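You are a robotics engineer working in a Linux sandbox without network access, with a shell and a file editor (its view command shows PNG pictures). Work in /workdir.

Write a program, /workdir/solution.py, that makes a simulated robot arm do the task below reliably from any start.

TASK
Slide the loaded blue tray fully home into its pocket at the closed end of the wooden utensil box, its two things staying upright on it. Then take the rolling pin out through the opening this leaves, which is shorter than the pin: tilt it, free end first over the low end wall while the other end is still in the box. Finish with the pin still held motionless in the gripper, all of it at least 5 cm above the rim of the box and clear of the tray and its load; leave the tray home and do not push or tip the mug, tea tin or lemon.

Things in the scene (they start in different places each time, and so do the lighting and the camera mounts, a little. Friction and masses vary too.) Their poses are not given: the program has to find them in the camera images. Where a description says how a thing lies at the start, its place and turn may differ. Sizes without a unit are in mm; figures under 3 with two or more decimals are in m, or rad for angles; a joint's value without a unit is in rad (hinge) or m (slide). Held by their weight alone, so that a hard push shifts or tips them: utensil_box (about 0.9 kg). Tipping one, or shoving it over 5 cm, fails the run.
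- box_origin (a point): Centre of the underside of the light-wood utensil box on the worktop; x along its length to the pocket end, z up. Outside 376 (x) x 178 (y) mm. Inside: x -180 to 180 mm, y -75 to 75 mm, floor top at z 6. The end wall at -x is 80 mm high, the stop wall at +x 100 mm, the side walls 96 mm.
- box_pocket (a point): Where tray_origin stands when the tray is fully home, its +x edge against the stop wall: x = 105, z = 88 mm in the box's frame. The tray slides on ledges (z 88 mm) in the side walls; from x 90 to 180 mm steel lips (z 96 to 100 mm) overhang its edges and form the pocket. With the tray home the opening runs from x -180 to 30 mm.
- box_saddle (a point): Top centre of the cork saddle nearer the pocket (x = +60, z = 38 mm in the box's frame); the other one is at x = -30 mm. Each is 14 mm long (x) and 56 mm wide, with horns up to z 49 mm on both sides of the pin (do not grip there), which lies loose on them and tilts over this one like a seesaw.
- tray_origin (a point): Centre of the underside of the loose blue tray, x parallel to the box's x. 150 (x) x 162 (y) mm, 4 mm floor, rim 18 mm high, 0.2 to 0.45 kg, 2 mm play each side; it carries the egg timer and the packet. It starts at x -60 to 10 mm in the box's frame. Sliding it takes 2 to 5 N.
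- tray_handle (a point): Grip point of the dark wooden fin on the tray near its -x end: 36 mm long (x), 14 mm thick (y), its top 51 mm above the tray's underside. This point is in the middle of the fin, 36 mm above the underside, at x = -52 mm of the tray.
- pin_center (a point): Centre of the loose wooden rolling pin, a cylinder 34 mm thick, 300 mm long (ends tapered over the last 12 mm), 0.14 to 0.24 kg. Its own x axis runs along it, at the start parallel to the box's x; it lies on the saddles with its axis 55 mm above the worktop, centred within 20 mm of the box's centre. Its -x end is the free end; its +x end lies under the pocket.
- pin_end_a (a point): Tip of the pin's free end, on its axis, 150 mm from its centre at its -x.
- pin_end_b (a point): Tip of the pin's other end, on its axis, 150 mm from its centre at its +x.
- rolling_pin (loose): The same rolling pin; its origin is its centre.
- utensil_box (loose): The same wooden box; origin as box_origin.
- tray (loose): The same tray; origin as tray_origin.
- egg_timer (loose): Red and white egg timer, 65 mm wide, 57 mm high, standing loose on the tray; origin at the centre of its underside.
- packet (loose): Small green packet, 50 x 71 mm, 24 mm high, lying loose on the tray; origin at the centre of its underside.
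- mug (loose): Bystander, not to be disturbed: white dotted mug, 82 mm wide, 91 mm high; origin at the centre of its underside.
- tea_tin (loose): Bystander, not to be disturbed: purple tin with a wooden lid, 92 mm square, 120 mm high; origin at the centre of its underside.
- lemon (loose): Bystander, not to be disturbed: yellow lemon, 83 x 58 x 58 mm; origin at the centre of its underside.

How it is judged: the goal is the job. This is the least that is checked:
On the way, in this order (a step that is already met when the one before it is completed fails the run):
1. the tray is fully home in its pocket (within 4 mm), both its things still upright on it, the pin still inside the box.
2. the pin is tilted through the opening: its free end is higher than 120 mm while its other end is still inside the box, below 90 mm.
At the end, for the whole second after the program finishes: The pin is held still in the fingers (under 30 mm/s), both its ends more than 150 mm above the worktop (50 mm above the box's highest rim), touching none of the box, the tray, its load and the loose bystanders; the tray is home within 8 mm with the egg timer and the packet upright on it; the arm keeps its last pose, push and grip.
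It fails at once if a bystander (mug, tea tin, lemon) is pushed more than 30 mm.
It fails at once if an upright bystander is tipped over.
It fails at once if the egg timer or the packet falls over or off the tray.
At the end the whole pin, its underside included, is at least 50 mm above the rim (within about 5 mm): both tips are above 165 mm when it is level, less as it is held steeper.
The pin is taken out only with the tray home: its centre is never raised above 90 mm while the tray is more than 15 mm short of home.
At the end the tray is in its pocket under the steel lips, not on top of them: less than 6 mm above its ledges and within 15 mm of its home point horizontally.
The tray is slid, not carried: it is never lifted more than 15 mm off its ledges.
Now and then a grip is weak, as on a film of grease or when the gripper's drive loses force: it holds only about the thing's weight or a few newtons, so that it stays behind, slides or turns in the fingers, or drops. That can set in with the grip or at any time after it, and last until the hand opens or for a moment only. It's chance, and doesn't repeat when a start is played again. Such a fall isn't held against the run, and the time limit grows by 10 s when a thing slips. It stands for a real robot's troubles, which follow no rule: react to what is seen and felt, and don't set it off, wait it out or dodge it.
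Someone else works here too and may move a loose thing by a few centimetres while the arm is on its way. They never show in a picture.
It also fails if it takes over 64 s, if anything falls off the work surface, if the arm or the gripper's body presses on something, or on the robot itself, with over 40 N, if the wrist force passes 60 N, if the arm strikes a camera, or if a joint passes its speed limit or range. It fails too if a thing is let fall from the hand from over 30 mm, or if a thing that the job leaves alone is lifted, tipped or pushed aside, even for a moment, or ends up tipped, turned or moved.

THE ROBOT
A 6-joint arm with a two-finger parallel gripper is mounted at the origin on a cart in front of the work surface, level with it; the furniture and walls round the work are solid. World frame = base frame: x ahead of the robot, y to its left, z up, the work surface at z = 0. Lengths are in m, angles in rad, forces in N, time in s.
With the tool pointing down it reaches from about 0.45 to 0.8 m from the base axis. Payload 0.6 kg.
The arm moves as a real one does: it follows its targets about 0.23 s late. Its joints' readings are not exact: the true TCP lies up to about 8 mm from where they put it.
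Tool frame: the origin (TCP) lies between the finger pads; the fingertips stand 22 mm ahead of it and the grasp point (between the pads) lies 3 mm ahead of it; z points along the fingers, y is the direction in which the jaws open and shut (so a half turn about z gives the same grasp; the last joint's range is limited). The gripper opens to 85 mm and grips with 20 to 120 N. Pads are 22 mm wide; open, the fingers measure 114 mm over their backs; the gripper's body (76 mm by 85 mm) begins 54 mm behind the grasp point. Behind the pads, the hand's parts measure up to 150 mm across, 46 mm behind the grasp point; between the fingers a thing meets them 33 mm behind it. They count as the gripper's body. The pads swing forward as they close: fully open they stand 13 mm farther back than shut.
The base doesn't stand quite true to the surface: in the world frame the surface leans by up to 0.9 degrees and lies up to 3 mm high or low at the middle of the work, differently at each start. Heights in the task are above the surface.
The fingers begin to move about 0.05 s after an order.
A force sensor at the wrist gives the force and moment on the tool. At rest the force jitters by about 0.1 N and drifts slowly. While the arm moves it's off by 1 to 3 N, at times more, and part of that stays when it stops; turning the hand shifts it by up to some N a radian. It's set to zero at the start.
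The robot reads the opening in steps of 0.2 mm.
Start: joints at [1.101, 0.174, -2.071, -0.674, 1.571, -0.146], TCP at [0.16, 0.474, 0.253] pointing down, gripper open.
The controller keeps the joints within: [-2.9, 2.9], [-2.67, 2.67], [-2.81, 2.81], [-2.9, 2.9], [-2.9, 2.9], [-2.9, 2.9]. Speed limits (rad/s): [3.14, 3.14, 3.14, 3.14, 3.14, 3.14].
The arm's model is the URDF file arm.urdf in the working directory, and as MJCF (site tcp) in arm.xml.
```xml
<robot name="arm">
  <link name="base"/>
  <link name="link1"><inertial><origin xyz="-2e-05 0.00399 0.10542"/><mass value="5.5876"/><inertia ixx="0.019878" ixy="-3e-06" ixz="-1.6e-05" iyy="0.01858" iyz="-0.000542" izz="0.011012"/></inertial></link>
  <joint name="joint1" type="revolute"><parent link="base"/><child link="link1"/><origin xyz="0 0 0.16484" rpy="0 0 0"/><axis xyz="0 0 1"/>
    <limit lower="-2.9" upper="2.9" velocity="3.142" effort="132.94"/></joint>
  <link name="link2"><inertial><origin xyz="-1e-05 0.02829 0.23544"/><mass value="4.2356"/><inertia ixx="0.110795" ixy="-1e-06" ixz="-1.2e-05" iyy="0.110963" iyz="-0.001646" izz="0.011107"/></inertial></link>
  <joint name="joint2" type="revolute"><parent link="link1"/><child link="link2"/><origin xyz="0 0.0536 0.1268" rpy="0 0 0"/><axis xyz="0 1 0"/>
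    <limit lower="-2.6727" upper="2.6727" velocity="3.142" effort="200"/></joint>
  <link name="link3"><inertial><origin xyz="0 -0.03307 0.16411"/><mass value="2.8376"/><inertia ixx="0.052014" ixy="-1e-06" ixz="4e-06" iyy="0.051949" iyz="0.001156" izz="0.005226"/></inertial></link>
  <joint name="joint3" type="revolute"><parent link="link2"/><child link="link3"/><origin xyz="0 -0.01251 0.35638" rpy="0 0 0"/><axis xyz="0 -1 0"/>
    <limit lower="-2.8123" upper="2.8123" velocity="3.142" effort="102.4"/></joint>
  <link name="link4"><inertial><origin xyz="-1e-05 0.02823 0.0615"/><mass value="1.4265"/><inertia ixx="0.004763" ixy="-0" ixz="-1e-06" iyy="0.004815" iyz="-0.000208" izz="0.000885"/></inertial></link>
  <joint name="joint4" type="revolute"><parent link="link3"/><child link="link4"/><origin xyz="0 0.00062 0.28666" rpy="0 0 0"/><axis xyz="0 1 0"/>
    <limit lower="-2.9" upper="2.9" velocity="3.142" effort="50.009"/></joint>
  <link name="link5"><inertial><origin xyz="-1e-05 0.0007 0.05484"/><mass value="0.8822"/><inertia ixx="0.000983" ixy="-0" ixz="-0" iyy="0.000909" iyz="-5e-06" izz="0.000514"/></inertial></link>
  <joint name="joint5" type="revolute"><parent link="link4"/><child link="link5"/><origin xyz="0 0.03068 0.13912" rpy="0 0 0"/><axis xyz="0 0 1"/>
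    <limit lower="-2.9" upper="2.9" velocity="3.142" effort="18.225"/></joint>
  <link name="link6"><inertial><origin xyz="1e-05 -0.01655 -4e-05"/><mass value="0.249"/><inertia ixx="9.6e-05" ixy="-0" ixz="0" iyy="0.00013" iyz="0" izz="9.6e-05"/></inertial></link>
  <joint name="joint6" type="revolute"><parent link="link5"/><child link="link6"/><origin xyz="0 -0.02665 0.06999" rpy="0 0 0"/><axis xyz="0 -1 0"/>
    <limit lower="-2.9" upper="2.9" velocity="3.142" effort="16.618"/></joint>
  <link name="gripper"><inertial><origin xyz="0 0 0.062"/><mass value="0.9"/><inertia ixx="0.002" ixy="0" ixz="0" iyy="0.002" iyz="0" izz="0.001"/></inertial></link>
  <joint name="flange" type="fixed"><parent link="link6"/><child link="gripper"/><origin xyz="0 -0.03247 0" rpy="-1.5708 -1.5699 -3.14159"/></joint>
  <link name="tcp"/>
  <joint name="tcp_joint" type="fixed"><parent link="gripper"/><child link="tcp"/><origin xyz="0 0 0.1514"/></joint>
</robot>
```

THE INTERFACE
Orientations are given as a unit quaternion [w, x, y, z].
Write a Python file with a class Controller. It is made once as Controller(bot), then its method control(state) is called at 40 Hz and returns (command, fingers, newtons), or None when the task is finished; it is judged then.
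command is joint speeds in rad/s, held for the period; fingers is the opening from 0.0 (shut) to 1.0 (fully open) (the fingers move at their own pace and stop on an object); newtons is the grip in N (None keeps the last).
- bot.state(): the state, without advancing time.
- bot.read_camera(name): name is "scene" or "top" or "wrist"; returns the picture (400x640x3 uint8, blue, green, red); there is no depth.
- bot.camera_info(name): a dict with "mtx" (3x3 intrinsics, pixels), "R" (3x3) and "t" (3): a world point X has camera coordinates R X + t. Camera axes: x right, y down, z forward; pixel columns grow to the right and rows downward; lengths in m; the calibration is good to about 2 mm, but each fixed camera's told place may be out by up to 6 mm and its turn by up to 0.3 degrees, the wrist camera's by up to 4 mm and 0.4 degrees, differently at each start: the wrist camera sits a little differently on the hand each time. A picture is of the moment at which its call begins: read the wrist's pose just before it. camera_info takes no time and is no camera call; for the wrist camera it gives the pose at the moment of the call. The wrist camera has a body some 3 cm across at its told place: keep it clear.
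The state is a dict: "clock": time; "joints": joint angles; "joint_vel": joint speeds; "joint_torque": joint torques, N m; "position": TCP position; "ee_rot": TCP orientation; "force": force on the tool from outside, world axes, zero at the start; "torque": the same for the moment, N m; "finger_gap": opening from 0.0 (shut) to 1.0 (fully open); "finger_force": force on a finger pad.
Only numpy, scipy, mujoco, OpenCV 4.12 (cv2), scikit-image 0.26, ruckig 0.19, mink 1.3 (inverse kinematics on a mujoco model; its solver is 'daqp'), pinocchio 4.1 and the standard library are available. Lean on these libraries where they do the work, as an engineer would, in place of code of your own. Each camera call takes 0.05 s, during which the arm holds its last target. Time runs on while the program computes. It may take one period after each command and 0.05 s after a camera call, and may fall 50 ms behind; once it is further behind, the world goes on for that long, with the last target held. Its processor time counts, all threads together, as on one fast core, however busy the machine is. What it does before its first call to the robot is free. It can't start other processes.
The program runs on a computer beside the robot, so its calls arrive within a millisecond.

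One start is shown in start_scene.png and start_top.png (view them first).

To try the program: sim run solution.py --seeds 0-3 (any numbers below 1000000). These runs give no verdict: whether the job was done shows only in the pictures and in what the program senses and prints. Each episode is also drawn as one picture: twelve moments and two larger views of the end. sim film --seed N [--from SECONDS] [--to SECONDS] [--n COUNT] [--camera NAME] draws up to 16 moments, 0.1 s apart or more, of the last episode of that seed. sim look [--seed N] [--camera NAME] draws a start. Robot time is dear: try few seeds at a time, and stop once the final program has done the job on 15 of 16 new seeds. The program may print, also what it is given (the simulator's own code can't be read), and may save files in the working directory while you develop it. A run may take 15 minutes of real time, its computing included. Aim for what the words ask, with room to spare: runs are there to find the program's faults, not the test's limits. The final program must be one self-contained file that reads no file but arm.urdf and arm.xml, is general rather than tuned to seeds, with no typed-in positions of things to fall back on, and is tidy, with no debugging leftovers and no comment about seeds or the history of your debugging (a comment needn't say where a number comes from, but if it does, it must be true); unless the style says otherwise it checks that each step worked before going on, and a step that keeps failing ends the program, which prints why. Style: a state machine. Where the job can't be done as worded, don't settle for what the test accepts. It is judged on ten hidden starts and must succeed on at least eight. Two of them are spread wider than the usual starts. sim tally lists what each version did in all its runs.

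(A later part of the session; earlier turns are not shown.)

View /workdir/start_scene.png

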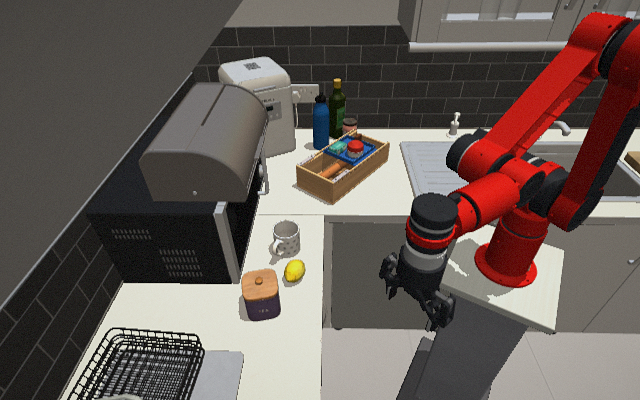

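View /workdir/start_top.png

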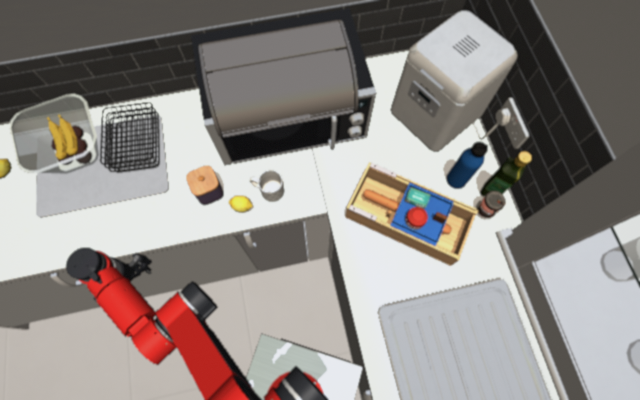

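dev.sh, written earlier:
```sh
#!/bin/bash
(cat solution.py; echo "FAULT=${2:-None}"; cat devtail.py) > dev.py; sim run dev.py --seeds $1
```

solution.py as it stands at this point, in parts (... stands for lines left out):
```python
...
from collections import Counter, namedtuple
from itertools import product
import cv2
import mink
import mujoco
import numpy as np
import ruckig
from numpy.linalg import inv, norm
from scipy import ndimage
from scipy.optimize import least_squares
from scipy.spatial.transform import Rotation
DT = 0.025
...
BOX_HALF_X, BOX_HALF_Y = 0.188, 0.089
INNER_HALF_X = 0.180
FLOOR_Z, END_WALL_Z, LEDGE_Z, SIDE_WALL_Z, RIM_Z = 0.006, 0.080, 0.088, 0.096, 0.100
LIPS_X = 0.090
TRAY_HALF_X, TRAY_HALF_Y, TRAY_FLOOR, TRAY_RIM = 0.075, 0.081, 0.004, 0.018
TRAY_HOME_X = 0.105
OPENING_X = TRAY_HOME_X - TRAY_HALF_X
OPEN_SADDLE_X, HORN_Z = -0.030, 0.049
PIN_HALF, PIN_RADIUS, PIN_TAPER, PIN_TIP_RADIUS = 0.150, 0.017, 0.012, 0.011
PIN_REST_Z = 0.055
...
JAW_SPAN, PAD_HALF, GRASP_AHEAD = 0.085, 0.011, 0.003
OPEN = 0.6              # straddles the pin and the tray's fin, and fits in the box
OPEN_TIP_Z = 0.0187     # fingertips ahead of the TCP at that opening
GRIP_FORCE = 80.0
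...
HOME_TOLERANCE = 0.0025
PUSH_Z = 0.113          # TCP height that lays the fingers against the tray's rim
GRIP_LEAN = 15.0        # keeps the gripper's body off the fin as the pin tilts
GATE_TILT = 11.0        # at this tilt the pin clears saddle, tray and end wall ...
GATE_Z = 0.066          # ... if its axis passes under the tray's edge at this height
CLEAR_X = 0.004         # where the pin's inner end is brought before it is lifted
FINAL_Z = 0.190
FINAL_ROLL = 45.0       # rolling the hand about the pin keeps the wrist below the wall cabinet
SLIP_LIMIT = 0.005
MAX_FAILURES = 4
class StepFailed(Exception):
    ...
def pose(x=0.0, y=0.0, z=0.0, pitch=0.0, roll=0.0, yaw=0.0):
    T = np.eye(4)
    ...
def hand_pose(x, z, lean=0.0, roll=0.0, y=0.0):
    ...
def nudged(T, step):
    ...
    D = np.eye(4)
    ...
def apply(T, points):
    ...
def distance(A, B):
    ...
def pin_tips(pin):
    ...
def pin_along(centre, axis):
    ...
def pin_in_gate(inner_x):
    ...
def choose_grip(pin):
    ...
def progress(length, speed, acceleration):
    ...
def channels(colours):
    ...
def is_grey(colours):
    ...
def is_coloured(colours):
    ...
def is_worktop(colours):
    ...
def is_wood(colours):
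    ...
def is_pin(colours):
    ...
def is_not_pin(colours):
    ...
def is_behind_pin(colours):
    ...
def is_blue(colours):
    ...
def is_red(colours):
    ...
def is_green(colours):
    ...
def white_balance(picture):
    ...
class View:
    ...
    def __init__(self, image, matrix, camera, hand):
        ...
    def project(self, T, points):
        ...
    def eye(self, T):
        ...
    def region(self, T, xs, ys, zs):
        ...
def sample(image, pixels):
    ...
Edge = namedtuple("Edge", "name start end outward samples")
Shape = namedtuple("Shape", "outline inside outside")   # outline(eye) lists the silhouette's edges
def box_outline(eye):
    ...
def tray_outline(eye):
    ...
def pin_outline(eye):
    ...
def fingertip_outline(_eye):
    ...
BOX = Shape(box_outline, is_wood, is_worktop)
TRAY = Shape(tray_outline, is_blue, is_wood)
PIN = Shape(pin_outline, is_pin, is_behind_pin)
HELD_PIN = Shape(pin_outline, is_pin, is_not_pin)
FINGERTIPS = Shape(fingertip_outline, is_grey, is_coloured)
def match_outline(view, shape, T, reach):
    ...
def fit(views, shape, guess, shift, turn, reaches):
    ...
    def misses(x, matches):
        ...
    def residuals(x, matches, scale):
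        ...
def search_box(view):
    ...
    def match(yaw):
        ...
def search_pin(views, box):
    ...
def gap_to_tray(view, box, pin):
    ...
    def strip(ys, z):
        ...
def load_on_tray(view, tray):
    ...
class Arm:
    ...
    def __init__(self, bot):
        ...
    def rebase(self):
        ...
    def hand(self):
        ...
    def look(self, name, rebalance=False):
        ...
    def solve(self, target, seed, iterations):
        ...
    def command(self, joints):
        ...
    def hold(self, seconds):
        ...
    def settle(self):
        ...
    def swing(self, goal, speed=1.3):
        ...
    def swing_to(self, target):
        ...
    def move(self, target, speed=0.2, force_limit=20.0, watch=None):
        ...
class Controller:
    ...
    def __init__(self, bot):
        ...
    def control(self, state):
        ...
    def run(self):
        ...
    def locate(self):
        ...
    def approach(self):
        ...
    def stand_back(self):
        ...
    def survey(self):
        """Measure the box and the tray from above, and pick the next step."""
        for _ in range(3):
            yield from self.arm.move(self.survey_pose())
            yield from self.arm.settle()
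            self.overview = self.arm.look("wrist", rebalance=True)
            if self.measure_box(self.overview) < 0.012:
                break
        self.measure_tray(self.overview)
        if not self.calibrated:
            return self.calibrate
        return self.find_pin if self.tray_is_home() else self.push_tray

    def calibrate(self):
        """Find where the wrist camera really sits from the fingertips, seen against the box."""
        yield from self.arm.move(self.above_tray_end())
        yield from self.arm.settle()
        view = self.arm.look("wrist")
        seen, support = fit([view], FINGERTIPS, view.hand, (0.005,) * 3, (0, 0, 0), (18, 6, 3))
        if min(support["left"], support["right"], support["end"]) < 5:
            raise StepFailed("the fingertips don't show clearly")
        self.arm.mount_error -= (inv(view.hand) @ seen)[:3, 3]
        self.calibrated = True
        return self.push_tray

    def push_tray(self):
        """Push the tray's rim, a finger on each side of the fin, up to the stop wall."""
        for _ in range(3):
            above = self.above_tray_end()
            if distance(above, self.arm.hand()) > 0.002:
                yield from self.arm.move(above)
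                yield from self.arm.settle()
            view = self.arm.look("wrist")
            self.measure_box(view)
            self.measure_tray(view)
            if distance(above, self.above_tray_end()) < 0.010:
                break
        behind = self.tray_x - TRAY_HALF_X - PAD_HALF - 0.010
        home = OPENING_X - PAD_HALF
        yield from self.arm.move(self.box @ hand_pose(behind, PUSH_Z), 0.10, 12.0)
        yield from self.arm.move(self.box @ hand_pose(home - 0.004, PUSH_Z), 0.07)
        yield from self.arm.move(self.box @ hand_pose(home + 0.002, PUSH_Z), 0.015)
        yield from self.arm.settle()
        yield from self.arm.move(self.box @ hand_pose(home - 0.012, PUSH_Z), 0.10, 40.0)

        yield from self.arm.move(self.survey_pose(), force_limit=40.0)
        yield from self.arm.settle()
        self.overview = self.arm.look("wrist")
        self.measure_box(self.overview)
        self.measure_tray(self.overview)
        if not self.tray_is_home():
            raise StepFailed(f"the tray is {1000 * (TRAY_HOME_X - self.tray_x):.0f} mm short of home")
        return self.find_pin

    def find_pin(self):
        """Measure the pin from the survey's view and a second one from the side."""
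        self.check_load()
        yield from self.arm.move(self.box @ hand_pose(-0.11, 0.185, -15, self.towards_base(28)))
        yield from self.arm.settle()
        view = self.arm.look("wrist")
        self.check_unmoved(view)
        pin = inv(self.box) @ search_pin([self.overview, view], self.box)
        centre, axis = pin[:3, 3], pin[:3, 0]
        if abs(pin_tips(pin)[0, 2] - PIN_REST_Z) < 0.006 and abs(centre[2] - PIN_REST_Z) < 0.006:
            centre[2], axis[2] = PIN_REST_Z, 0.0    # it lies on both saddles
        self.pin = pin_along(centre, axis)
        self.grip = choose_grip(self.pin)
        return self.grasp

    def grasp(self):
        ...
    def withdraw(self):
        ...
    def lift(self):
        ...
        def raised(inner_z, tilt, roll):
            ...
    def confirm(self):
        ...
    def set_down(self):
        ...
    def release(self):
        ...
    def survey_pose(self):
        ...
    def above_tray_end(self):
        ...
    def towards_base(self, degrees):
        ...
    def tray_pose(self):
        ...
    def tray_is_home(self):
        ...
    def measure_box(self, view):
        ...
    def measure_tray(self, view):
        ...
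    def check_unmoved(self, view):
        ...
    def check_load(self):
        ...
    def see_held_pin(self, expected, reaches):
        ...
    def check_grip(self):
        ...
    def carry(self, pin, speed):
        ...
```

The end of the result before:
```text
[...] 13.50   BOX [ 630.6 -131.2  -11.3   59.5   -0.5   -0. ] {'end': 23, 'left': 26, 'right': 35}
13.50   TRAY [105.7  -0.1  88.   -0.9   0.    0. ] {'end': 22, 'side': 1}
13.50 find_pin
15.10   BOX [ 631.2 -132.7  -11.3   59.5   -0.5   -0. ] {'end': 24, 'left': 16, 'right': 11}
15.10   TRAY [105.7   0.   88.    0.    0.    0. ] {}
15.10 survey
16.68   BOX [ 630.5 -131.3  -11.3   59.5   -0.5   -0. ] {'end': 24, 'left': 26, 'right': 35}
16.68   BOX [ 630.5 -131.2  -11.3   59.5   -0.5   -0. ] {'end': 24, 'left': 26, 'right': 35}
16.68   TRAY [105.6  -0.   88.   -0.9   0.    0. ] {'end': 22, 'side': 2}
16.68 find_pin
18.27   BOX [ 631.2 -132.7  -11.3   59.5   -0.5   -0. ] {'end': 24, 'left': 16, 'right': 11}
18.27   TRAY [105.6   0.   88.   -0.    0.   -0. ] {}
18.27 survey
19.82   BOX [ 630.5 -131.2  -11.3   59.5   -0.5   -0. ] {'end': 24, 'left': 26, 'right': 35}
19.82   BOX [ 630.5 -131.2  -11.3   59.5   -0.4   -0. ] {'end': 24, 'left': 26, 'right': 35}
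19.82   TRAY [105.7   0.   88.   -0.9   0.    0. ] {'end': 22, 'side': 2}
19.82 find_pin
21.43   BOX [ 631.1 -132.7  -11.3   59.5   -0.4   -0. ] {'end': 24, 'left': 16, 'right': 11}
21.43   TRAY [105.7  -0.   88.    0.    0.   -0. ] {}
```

```bash
cd /workdir; cat > off.py <<'E'
import pickle,sys
from solution import *
np.set_printoptions(precision=3,suppress=True,linewidth=170)
def load(tag):
    pics,log=pickle.load(open(f'd/{tag}.pkl','rb'));out=[];gains={}
    for n,p,info,st,box,me,now in pics:
        hand=pose(*st['position']);hand[:3,:3]=Rotation.from_quat(np.roll(st['ee_rot'],-1)).as_matrix()
        cam=inv(np.vstack([np.c_[info['R'],info['t']],[0,0,0,1]]))
        if n=='wrist': cam[:3,3]+=hand[:3,:3]@me
        if n not in gains or now=='survey': gains[n]=white_balance(p)
        v=View(cv2.transform(cv2.GaussianBlur(np.float32(p),(3,3),.6),np.diag(gains[n])),info['mtx'],cam,hand)
        v.name,v.raw,v.box,v.now,v.t,v.g=n,p,box,now,st['clock'],gains[n];out.append(v)
    return out,log
def show(V,f='m.png'):
    rows=[]
    for v in V:
        i=v.image;m=np.zeros_like(v.raw);m[is_wood(i)]=(0,120,120);m[is_pin(i)]=(0,0,255);m[is_blue(i)]=(255,0,0);m[is_worktop(i)]=(90,90,90)
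        r=v.raw.copy();cv2.putText(r,'%s %.1f'%(v.now,v.t),(5,20),0,.7,(0,255,0),2)
        rows.append(np.hstack([r,m,cv2.applyColorMap(np.uint8(np.clip((i[...,1]/(i[...,2]+1e-3)-.5)*512,0,255)),cv2.COLORMAP_JET)]))
    cv2.imwrite(f,np.vstack(rows))
if __name__=='__main__':
    V,_=load(sys.argv[1]);show([min(V,key=lambda v:abs(v.t-float(t))) for t in sys.argv[2:]])
E
python3 off.py 14527751 4.65 10.32 11.93
```

View /workdir/m.png

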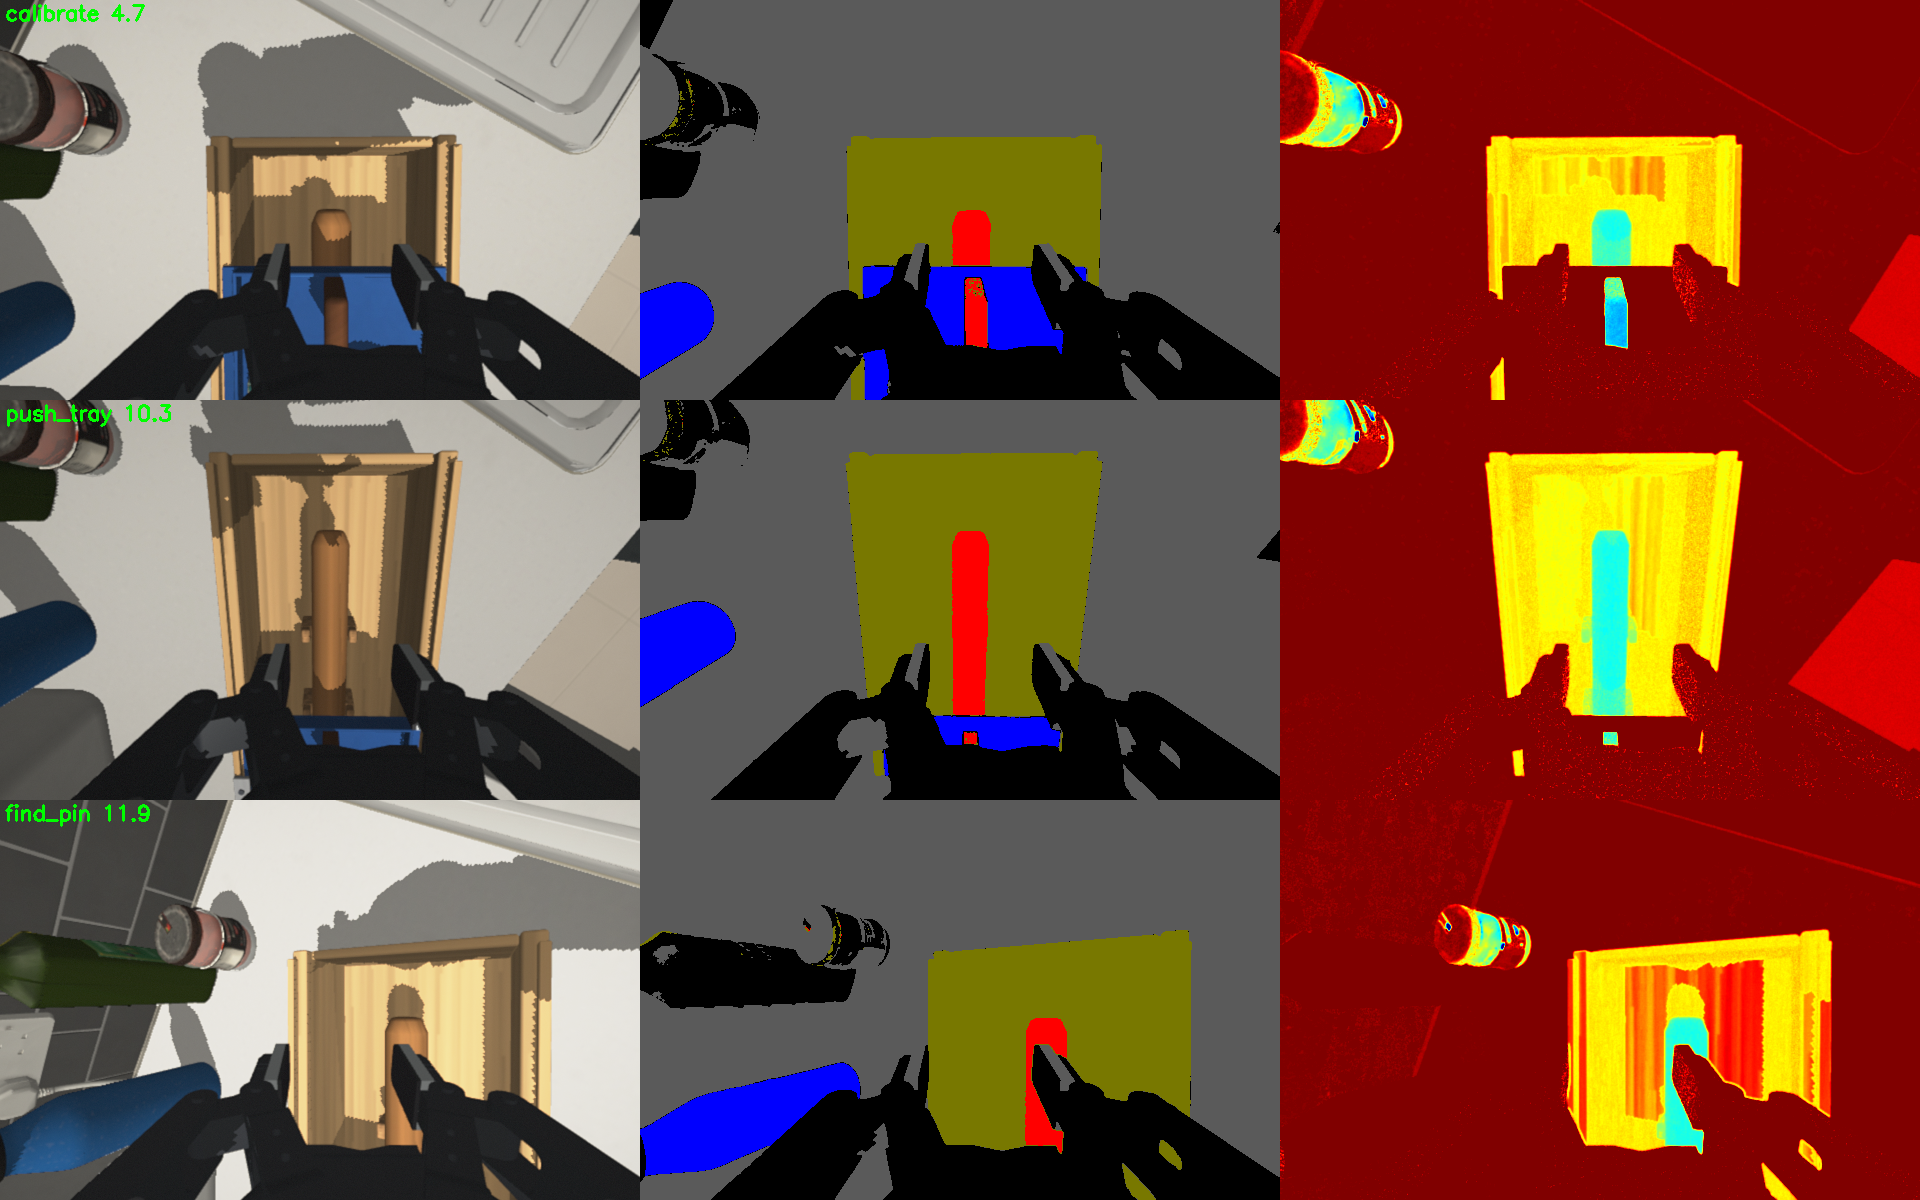

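```bash
cd /workdir; python3 - <<'E'
s=open('solution.py').read()
s=s.replace("""        yield from self.arm.move(self.box @ hand_pose(-0.11, 0.185, -15, self.towards_base(28)))
""","""        roll = self.towards_base(18)
        yield from self.arm.move(self.box @ hand_pose(-0.06, 0.19, -26, roll, y=-0.035 * np.sign(roll)))
""")
open('solution.py','w').write(s)
E
./dev.sh 5; cat $(ls -t d/*.txt|head -1)
```

```text
seed 5: ran (14.67 s)
  peaks (forces smoothed over 0.04 s; joint_speed as a share of its limit): {'wrist_N': 1.65, 'joint_speed': 0.41}
  printed:
    5.5 s: push_tray failed: the box's outline is unclear
    8.1 s: push_tray failed: the box's outline is unclear
    10.7 s: push_tray failed: the box's outline is unclear
    13.3 s: push_tray failed: the box's outline is unclear
    Giving up: push_tray has failed 4 times.
    tag 15479402
seed 5 drawn, picture: /workdir/pics/film_7_5.png
1 run
0.00 locate
0.10 approach
2.52 survey
3.35   BOX [ 624.5 -138.6    0.    64.7    0.     0. ] {'end': 24, 'right': 9}
3.35   BOX [ 626.4 -141.8  -13.    64.5   -0.5    0. ] {'end': 24, 'left': 27, 'right': 35}
4.15   BOX [ 626.4 -141.7  -13.    64.5   -0.5    0. ] {'end': 24, 'left': 25, 'right': 35}
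4.15   BOX [ 626.5 -141.7  -12.9   64.5   -0.5    0. ] {'end': 24, 'left': 25, 'right': 35}
4.15   TRAY [-55.9  -0.5  88.   -0.    0.   -0. ] {'end': 32, 'side': 16}
4.15 calibrate
5.45   FINGERTIPS [ 1.4  0.7 -0.  -0.   0.  -0. ] {'left': 14, 'end': 12, 'right': 14}
5.45 push_tray
5.50   BOX [ 627.8 -141.5  -12.9   64.3   -0.5    0. ] {'end': 24, 'left': 7, 'right': 11}
5.50   BOX [ 627.7 -141.8  -12.9   64.4   -0.3   -0. ] {'end': 24, 'left': 7, 'right': 11}
5.50 survey
6.80   BOX [ 627.6 -140.7  -12.9   64.5   -0.5    0. ] {'end': 24, 'left': 25, 'right': 35}
6.80   BOX [ 627.6 -140.7  -12.9   64.5   -0.6    0. ] {'end': 24, 'left': 25, 'right': 35}
6.80   TRAY [-55.9  -0.6  88.   -0.1   0.    0. ] {'end': 32, 'side': 16}
6.80 push_tray
8.10   BOX [ 627.9 -141.5  -12.9   64.3   -0.6    0. ] {'end': 24, 'left': 7, 'right': 12}
8.10   BOX [ 627.7 -141.8  -12.9   64.4   -0.3   -0. ] {'end': 24, 'left': 7, 'right': 12}
8.10 survey
9.40   BOX [ 627.6 -140.7  -12.9   64.5   -0.6    0. ] {'end': 24, 'left': 25, 'right': 35}
9.40   BOX [ 627.6 -140.7  -12.9   64.5   -0.5    0. ] {'end': 24, 'left': 25, 'right': 35}
9.40   TRAY [-55.9  -0.6  88.   -0.1   0.    0. ] {'end': 32, 'side': 16}
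9.40 push_tray
10.70   BOX [ 627.7 -141.5  -12.9   64.4   -0.5    0. ] {'end': 24, 'left': 7, 'right': 12}
10.70   BOX [ 627.6 -141.5  -12.5   64.5   -0.4    0. ] {'end': 24, 'left': 7, 'right': 12}
10.70 survey
12.00   BOX [ 627.6 -140.7  -12.9   64.5   -0.5    0. ] {'end': 24, 'left': 25, 'right': 35}
12.00   BOX [ 627.6 -140.7  -12.8   64.5   -0.5    0. ] {'end': 24, 'left': 25, 'right': 35}
12.00   TRAY [-55.9  -0.6  88.   -0.1   0.   -0. ] {'end': 32, 'side': 16}
12.00 push_tray
13.32   BOX [ 627.9 -141.5  -12.8   64.4   -0.5    0. ] {'end': 24, 'left': 7, 'right': 12}
13.32   BOX [ 627.7 -141.8  -13.    64.4   -0.2   -0. ] {'end': 24, 'left': 7, 'right': 12}
```

```bash
cd /workdir; python3 - <<'E'
s=open('solution.py').read()
a=s.index("        for _ in range(3):\n            above");b=s.index("        behind = ")
s=s[:a]+"""        if distance(self.above_tray_end(), self.arm.hand()) > 0.008:
            yield from self.arm.move(self.above_tray_end())
            yield from self.arm.settle()
        self.check_unmoved(self.arm.look("wrist"))
"""+s[b:]
s=s.replace("""        self.arm.mount_error -= (inv(view.hand) @ seen)[:3, 3]
""","""        self.arm.mount_error = -(inv(view.hand) @ seen)[:3, 3]
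        self.box = pose(*self.overview.hand[:3, :3] @ self.arm.mount_error) @ self.box
""")
open('solution.py','w').write(s)
E
cat > t5.py <<'E'
from off import *
for tag in ['14527751','15479402']:
    V,log=load(tag);v=[v for v in V if v.now=='survey' and v.t<4.5][-1];box=[v for v in V if v.now=='calibrate'][0].box
    T,s=fit([v],TRAY,box@pose(-.018 if tag[1]=='4' else -.056,0,.088),(.02,.02,.02),(0,0,1),(10,3));print((inv(box)@T)[:3,3]*1000,s)
    n,p,nr,px=match_outline(v,BOX,box,3);print(np.sum((v.project(box,p)[0]-px)*nr,1).round(1))
    for now,st,b in log[::6]:
        if now=='push_tray' and tag[1]=='4': print('%.2f'%st['clock'],apply(inv(b),st['position'])*1000,b[:3,:3].T@st['force'])
E
python3 t5.py; ./dev.sh 5; cat $(ls -t d/*.txt|head -1)
```

```text
[-17.94    0.745  87.417] Counter({'end': 32, 'side': 16})
[-0.1 -0.2 -0.2 -0.3 -0.3 -0.4 -0.5 -0.6 -0.3  0.5  0.4  0.4  0.3  0.3  0.3  0.2  0.1  0.1  0.2  0.1  0.1  0.1 -1.5 -1.4  0.   0.   0.2  0.1  0.2 -0.   0.  -0.  -0.
  0.   0.1  0.  -0.1  0.1  0.  -0.1 -0.1  0.  -0.1 -0.  -0.1 -0.1 -0.  -0.2  0.  -0.  -0.   1.4 -0.  -0.4  0.   0.1  0.   0.1  0.2  0.1 -0.1 -0.1 -0.1  0.  -0.2  0.1
 -0.2 -0.  -0.1 -0.  -0.1  0.  -0.1  0.1 -0.   0.1  0.   0.1 -0.1  0.1 -0.   0.  -0.1  0.1 -0.2  0.5  1.8]
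4.85 [-108.781    0.052  176.252] [ 0.449  3.565 -0.144]
5.00 [-108.668   -0.202  175.602] [ 0.484  3.835 -0.253]
5.15 [-109.213   -0.361  168.27 ] [-0.095  3.793  0.123]
5.30 [-110.929   -0.04   154.557] [ 0.321  3.965 -0.492]
5.45 [-112.419   -0.29   140.144] [-0.105  3.651 -0.058]
5.60 [-114.014   -0.294  125.573] [0.494 4.092 0.082]
5.75 [-114.959   -0.043  116.283] [-0.257  3.514 -0.441]
5.90 [-113.781   -0.801  114.794] [-0.101  3.599  0.162]
6.05 [-107.93    -0.149  113.571] [-0.23   4.395  0.185]
6.20 [-98.833  -0.779 113.948] [-1.859  3.516  0.478]
6.35 [-88.044  -0.814 113.919] [-0.625  4.275  0.998]
6.50 [-77.511  -0.858 113.909] [-1.625  3.556  1.074]
6.65 [-67.005  -0.88  113.893] [-1.884  3.625  0.857]
6.80 [-56.483  -0.821 113.784] [-0.974  3.244  1.42 ]
6.95 [-45.957  -0.708 113.611] [-1.465  3.593  1.641]
7.10 [-35.442  -0.697 113.569] [-1.451  3.763  1.809]
7.25 [-24.939  -0.705 113.552] [-1.862  3.797  1.756]
7.40 [-14.428  -0.69  113.511] [-1.641  3.825  1.525]
7.55 [ -3.919  -0.692 113.487] [-1.524  3.47   1.728]
7.70 [  6.315  -0.637 113.471] [-0.899  3.682  1.138]
7.85 [ 11.97   -0.552 113.45 ] [-1.571  3.952  1.423]
8.00 [ 14.103  -0.668 113.445] [-1.474  3.629  1.464]
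8.15 [ 16.42   -0.681 113.444] [-1.401  3.479  1.075]
8.30 [ 18.676  -0.631 113.446] [-1.094  3.748  0.74 ]
8.45 [ 19.552  -0.613 113.442] [-1.315  3.528  0.616]
8.60 [ 19.647  -0.622 113.447] [-1.594  3.818  0.621]
8.75 [ 19.655  -0.631 113.448] [-1.522  3.939  0.552]
8.90 [ 15.746  -0.081 112.552] [ 0.555  3.778 -0.186]
9.05 [  8.844  -0.678 113.188] [-0.249  3.513  0.164]
9.20 [  6.158  -0.498 113.951] [ 0.507  3.718 -0.766]
9.35 [  0.55   -0.4   120.015] [ 0.982  3.467 -0.131]
9.50 [-12.376  -0.718 135.031] [-0.025  3.418 -0.894]
9.65 [-30.115  -1.35  156.21 ] [-0.074  2.73   0.129]
9.80 [-48.816  -1.584 178.213] [-0.438  3.206 -0.018]
9.95 [-63.502  -1.344 195.23 ] [-0.5    3.547  0.466]
10.10 [-70.54   -0.276 202.111] [-0.156  3.532 -0.037]
10.25 [-72.315  -0.063 204.086] [-0.147  3.555 -0.087]
[-55.928  -0.538  88.438] Counter({'end': 32, 'side': 16})
[ 0.4  0.5 -0.1 -0.   0.1  0.1  0.1 -0.  -0.   0.   0.   0.1  0.1  0.   0.1  0.1  0.1  0.2 -0.4 -0.3 -0.3 -0.3 -0.2 -0.3  0.1 -0.  -0.1 -0.   0.  -0.1  0.  -0.1 -0.3
 -0.  -0.2  0.1  0.1  0.1 -0.1 -0.1 -0.   0.   0.   0.   0.2  0.8  0.2 -0.1 -0.  -0.   0.1  0.1  0.  -0.2  0.   0.1  0.1  0.1 -0.1  0.1  0.1 -0.2  0.   0.1 -0.2  0.1
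  0.1 -0.   0.1  0.1 -0.1  0.   0.1  0.   0.1 -0.2  0.2 -0.1  0.  -0.2 -0.  -0.2  0.  -0.3]
seed 5: ran (25.87 s)
  peaks (forces smoothed over 0.04 s; joint_speed as a share of its limit): {'wrist_N': 4.26, 'joint_speed': 0.41}
  printed:
    Done: the tray is home and the pin is held above the box.
    tag 15616287
seed 5 drawn, picture: /workdir/pics/film_8_5.png
1 run
0.00 locate
0.10 approach
2.52 survey
3.35   BOX [ 624.5 -138.6    0.    64.7    0.     0. ] {'end': 24, 'right': 9}
3.35   BOX [ 626.4 -141.8  -13.    64.5   -0.5    0. ] {'end': 24, 'left': 27, 'right': 35}
4.15   BOX [ 626.4 -141.7  -13.    64.5   -0.5    0. ] {'end': 24, 'left': 25, 'right': 35}
4.15   BOX [ 626.5 -141.7  -12.9   64.5   -0.5    0. ] {'end': 24, 'left': 25, 'right': 35}
4.15   TRAY [-55.9  -0.5  88.   -0.    0.   -0. ] {'end': 32, 'side': 16}
4.15 calibrate
5.45   FINGERTIPS [ 1.4  0.7 -0.  -0.   0.  -0. ] {'left': 14, 'end': 12, 'right': 14}
5.45 push_tray
5.50   BOX [ 627.6 -141.4  -12.9   64.5   -0.5    0. ] {'end': 24, 'left': 7, 'right': 11}
5.50   TRAY [-55.5   0.   88.   -0.    0.   -0. ] {'end': 15}
11.68   BOX [ 627.6 -140.7  -12.9   64.5   -0.5    0. ] {'end': 24, 'left': 25, 'right': 35}
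11.68   BOX [ 627.6 -140.6  -12.7   64.5   -0.6    0. ] {'end': 24, 'left': 25, 'right': 35}
11.68   TRAY [106.2  -1.4  88.   -0.8   0.    0. ] {'end': 19, 'side': 6}
11.68 find_pin
13.22   BOX [ 627.8 -142.4  -12.7   64.5   -0.6    0. ] {'end': 24, 'left': 20, 'right': 27}
13.22   TRAY [106.2  -0.   88.   -0.    0.    0. ] {}
13.22   PIN [-111.9   -0.    58.    -0.1   -0.3    0. ] {'left': 59, 'right': 57}
13.22   PIN [-4.1 -0.3 58.1 -0.1 -0.   0. ] {'left': 61, 'right': 59, 'tip': 12}
13.22   PIN [-105.9   -0.1   58.    -0.1   -0.     0. ] {'left': 60, 'right': 57}
13.22 grasp
14.95   BOX [ 627.5 -140.5  -12.7   64.5   -0.6    0. ] {'left': 19, 'right': 22}
14.95   TRAY [107.7  -1.   88.   -0.    0.    0. ] {'end': 12, 'side': 1}
14.95   PIN [-4.1 -0.2 55.  -0.1  0.   0. ] {'left': 37, 'right': 32}
16.93   HELD_PIN [-0.   0.6 -2.1  0.2  0.8  0. ] {'left': 21, 'right': 23} F[-6.9 -3.3  2. ] ff79 gap32.0
16.93 withdraw
17.10   HELD_PIN [-0.   0.1 -0.4  0.1  0.3  0. ] {'left': 22, 'right': 24} F[-7.4 -2.8  2.7] ff79 gap32.0
17.30   HELD_PIN [-0.  -0.1  0.4 -0.1 -0.7  0. ] {'left': 20, 'right': 25} F[-6.  -5.8  1.9] ff79 gap32.0
17.50   HELD_PIN [-0.  -0.2  1.  -0.1 -1.2  0. ] {'left': 18, 'right': 24} F[-5.2 -4.3 -0.2] ff79 gap32.0
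17.70   HELD_PIN [-0.  -0.2  1.2 -0.1 -0.9  0. ] {'left': 20, 'right': 24} F[-5.9 -3.9 -2.3] ff79 gap32.0
17.90   HELD_PIN [ 0.  -0.1  0.9 -0.  -0.5  0. ] {'left': 21, 'right': 25} F[-5.9 -4.2 -2.6] ff79 gap32.0
18.10   HELD_PIN [-0.  -0.1  0.7 -0.1 -0.4  0. ] {'left': 21, 'right': 26} F[-5.1 -4.1 -2.1] ff79 gap32.0
18.38   HELD_PIN [-0.   0.1  0.4  0.1 -0.2 -0. ] {'left': 20, 'right': 27} F[-4.9 -3.9 -2. ] ff79 gap32.0
18.57   HELD_PIN [ 0.  -0.1  0.9 -0.  -0.6  0. ] {'left': 20, 'right': 26} F[-4.4 -4.1 -2.2] ff79 gap32.0
18.77   HELD_PIN [ 0.  -0.1  1.2 -0.1 -0.8  0. ] {'left': 20, 'right': 27} F[-4.8 -4.4 -2. ] ff79 gap32.0
18.98   HELD_PIN [-0.  -0.1  0.8 -0.1 -0.5  0. ] {'left': 21, 'right': 27} F[-4.8 -4.1 -2.2] ff79 gap32.0
19.18   HELD_PIN [ 0.  -0.2  0.8 -0.1 -0.4  0. ] {'left': 20, 'right': 28} F[-4.8 -4.  -2.2] ff79 gap32.0
19.38   HELD_PIN [ 0.  -0.2  0.9 -0.1 -0.4  0. ] {'left': 20, 'right': 26} F[-4.7 -4.3 -2.1] ff79 gap32.0
19.57   HELD_PIN [ 0.  -0.2  1.1 -0.1 -0.6  0. ] {'left': 19, 'right': 27} F[-4.7 -4.2 -2.1] ff79 gap32.0
19.77   HELD_PIN [ 0.  -0.3  1.3 -0.2 -0.7  0. ] {'left': 19, 'right': 27} F[-4.5 -4.4 -2.2] ff79 gap32.0
19.98   HELD_PIN [ 0.  -0.3  1.2 -0.2 -0.7  0. ] {'left': 19, 'right': 27} F[-5.1 -4.1 -2. ] ff79 gap32.0
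20.18   HELD_PIN [-0.  -0.3  1.2 -0.2 -0.9  0. ] {'left': 19, 'right': 27} F[-5.2 -4.4 -1.9] ff79 gap32.0
20.68   HELD_PIN [-0.  -0.3  1.2 -0.2 -1.   0. ] {'left': 18, 'right': 27} F[-5.3 -4.2 -2.1] ff79 gap32.0
20.73   GAP 32
20.73 lift
20.90   HELD_PIN [ 0.  -0.3  1.3 -0.2 -1.   0. ] {'left': 18, 'right': 27} F[-5.2 -4.1 -2. ] ff79 gap32.0
21.10   HELD_PIN [ 0.  -0.3  1.1 -0.2 -0.9  0. ] {'left': 19, 'right': 27} F[-5.3 -4.1 -1.8] ff79 gap32.0
21.30   HELD_PIN [-0.  -0.1  0.6 -0.1 -0.5  0. ] {'left': 22, 'right': 27} F[-4.4 -4.4 -1.5] ff79 gap32.0
21.55   HELD_PIN [ 0.  -0.2  0.8 -0.1 -0.7  0. ] {'left': 20, 'right': 27} F[-4.7 -4.  -1.6] ff79 gap32.0
21.75   HELD_PIN [-0.  -0.2  0.9 -0.1 -0.8  0. ] {'left': 20, 'right': 27} F[-4.7 -4.4 -1.6] ff79 gap32.0
21.95   HELD_PIN [ 0.  -0.1  0.6 -0.1 -0.6  0. ] {'left': 21, 'right': 27} F[-4.7 -4.3 -1.9] ff79 gap32.0
22.15   HELD_PIN [-0.  -0.   0.5 -0.  -0.5  0. ] {'left': 23, 'right': 27} F[-4.  -3.2 -1.6] ff79 gap32.0
22.35   HELD_PIN [-0.  -0.   0.  -0.  -0.1  0. ] {'left': 23, 'right': 28} F[-4.1 -2.3 -1.6] ff79 gap32.0
22.55   HELD_PIN [ 0.   0.   1.1  0.  -0.8 -0. ] {'left': 22, 'right': 26} F[-5.1 -2.2 -1.9] ff79 gap32.0
22.75   HELD_PIN [ 0.   0.   0.9  0.  -0.7 -0. ] {'left': 23, 'right': 25} F[-4.3 -1.7 -1.8] ff79 gap32.0
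22.95   HELD_PIN [ 0.  -0.   1.  -0.  -0.9  0. ] {'left': 23, 'right': 27} F[-4.2 -0.4 -2. ] ff79 gap32.0
23.18   HELD_PIN [-0.   0.   0.2  0.  -0.3 -0. ] {'left': 21, 'right': 28} F[-4.5 -0.4 -1.8] ff79 gap32.0
23.38   HELD_PIN [-0.   0.1 -0.   0.1 -0.1 -0. ] {'left': 21, 'right': 28} F[-4.6 -0.6 -1.9] ff79 gap32.0
23.57   HELD_PIN [ 0.   0.1 -0.3  0.1  0.   0. ] {'left': 21, 'right': 25} F[-5.2 -0.2 -2.3] ff79 gap32.0
23.77   HELD_PIN [-0.   0.   0.1  0.  -0.3 -0. ] {'left': 23, 'right': 28} F[-5.1  0.4 -2.9] ff79 gap32.0
23.98   HELD_PIN [ 0.   0.1 -0.   0.1 -0.2 -0. ] {'left': 23, 'right': 27} F[-6.   0.2 -2.7] ff79 gap32.0
24.12 confirm
24.52   HELD_PIN [-0.   0.1  0.7  0.1 -0.5 -0. ] {'left': 22, 'right': 27} F[-6.1  0.4 -3. ] ff79 gap32.0
```

View /workdir/pics/film_8_5.png

```bash
cd /workdir; python3 off.py 15616287 13.22 16.93 20.73 24.52
```

View /workdir/m.png

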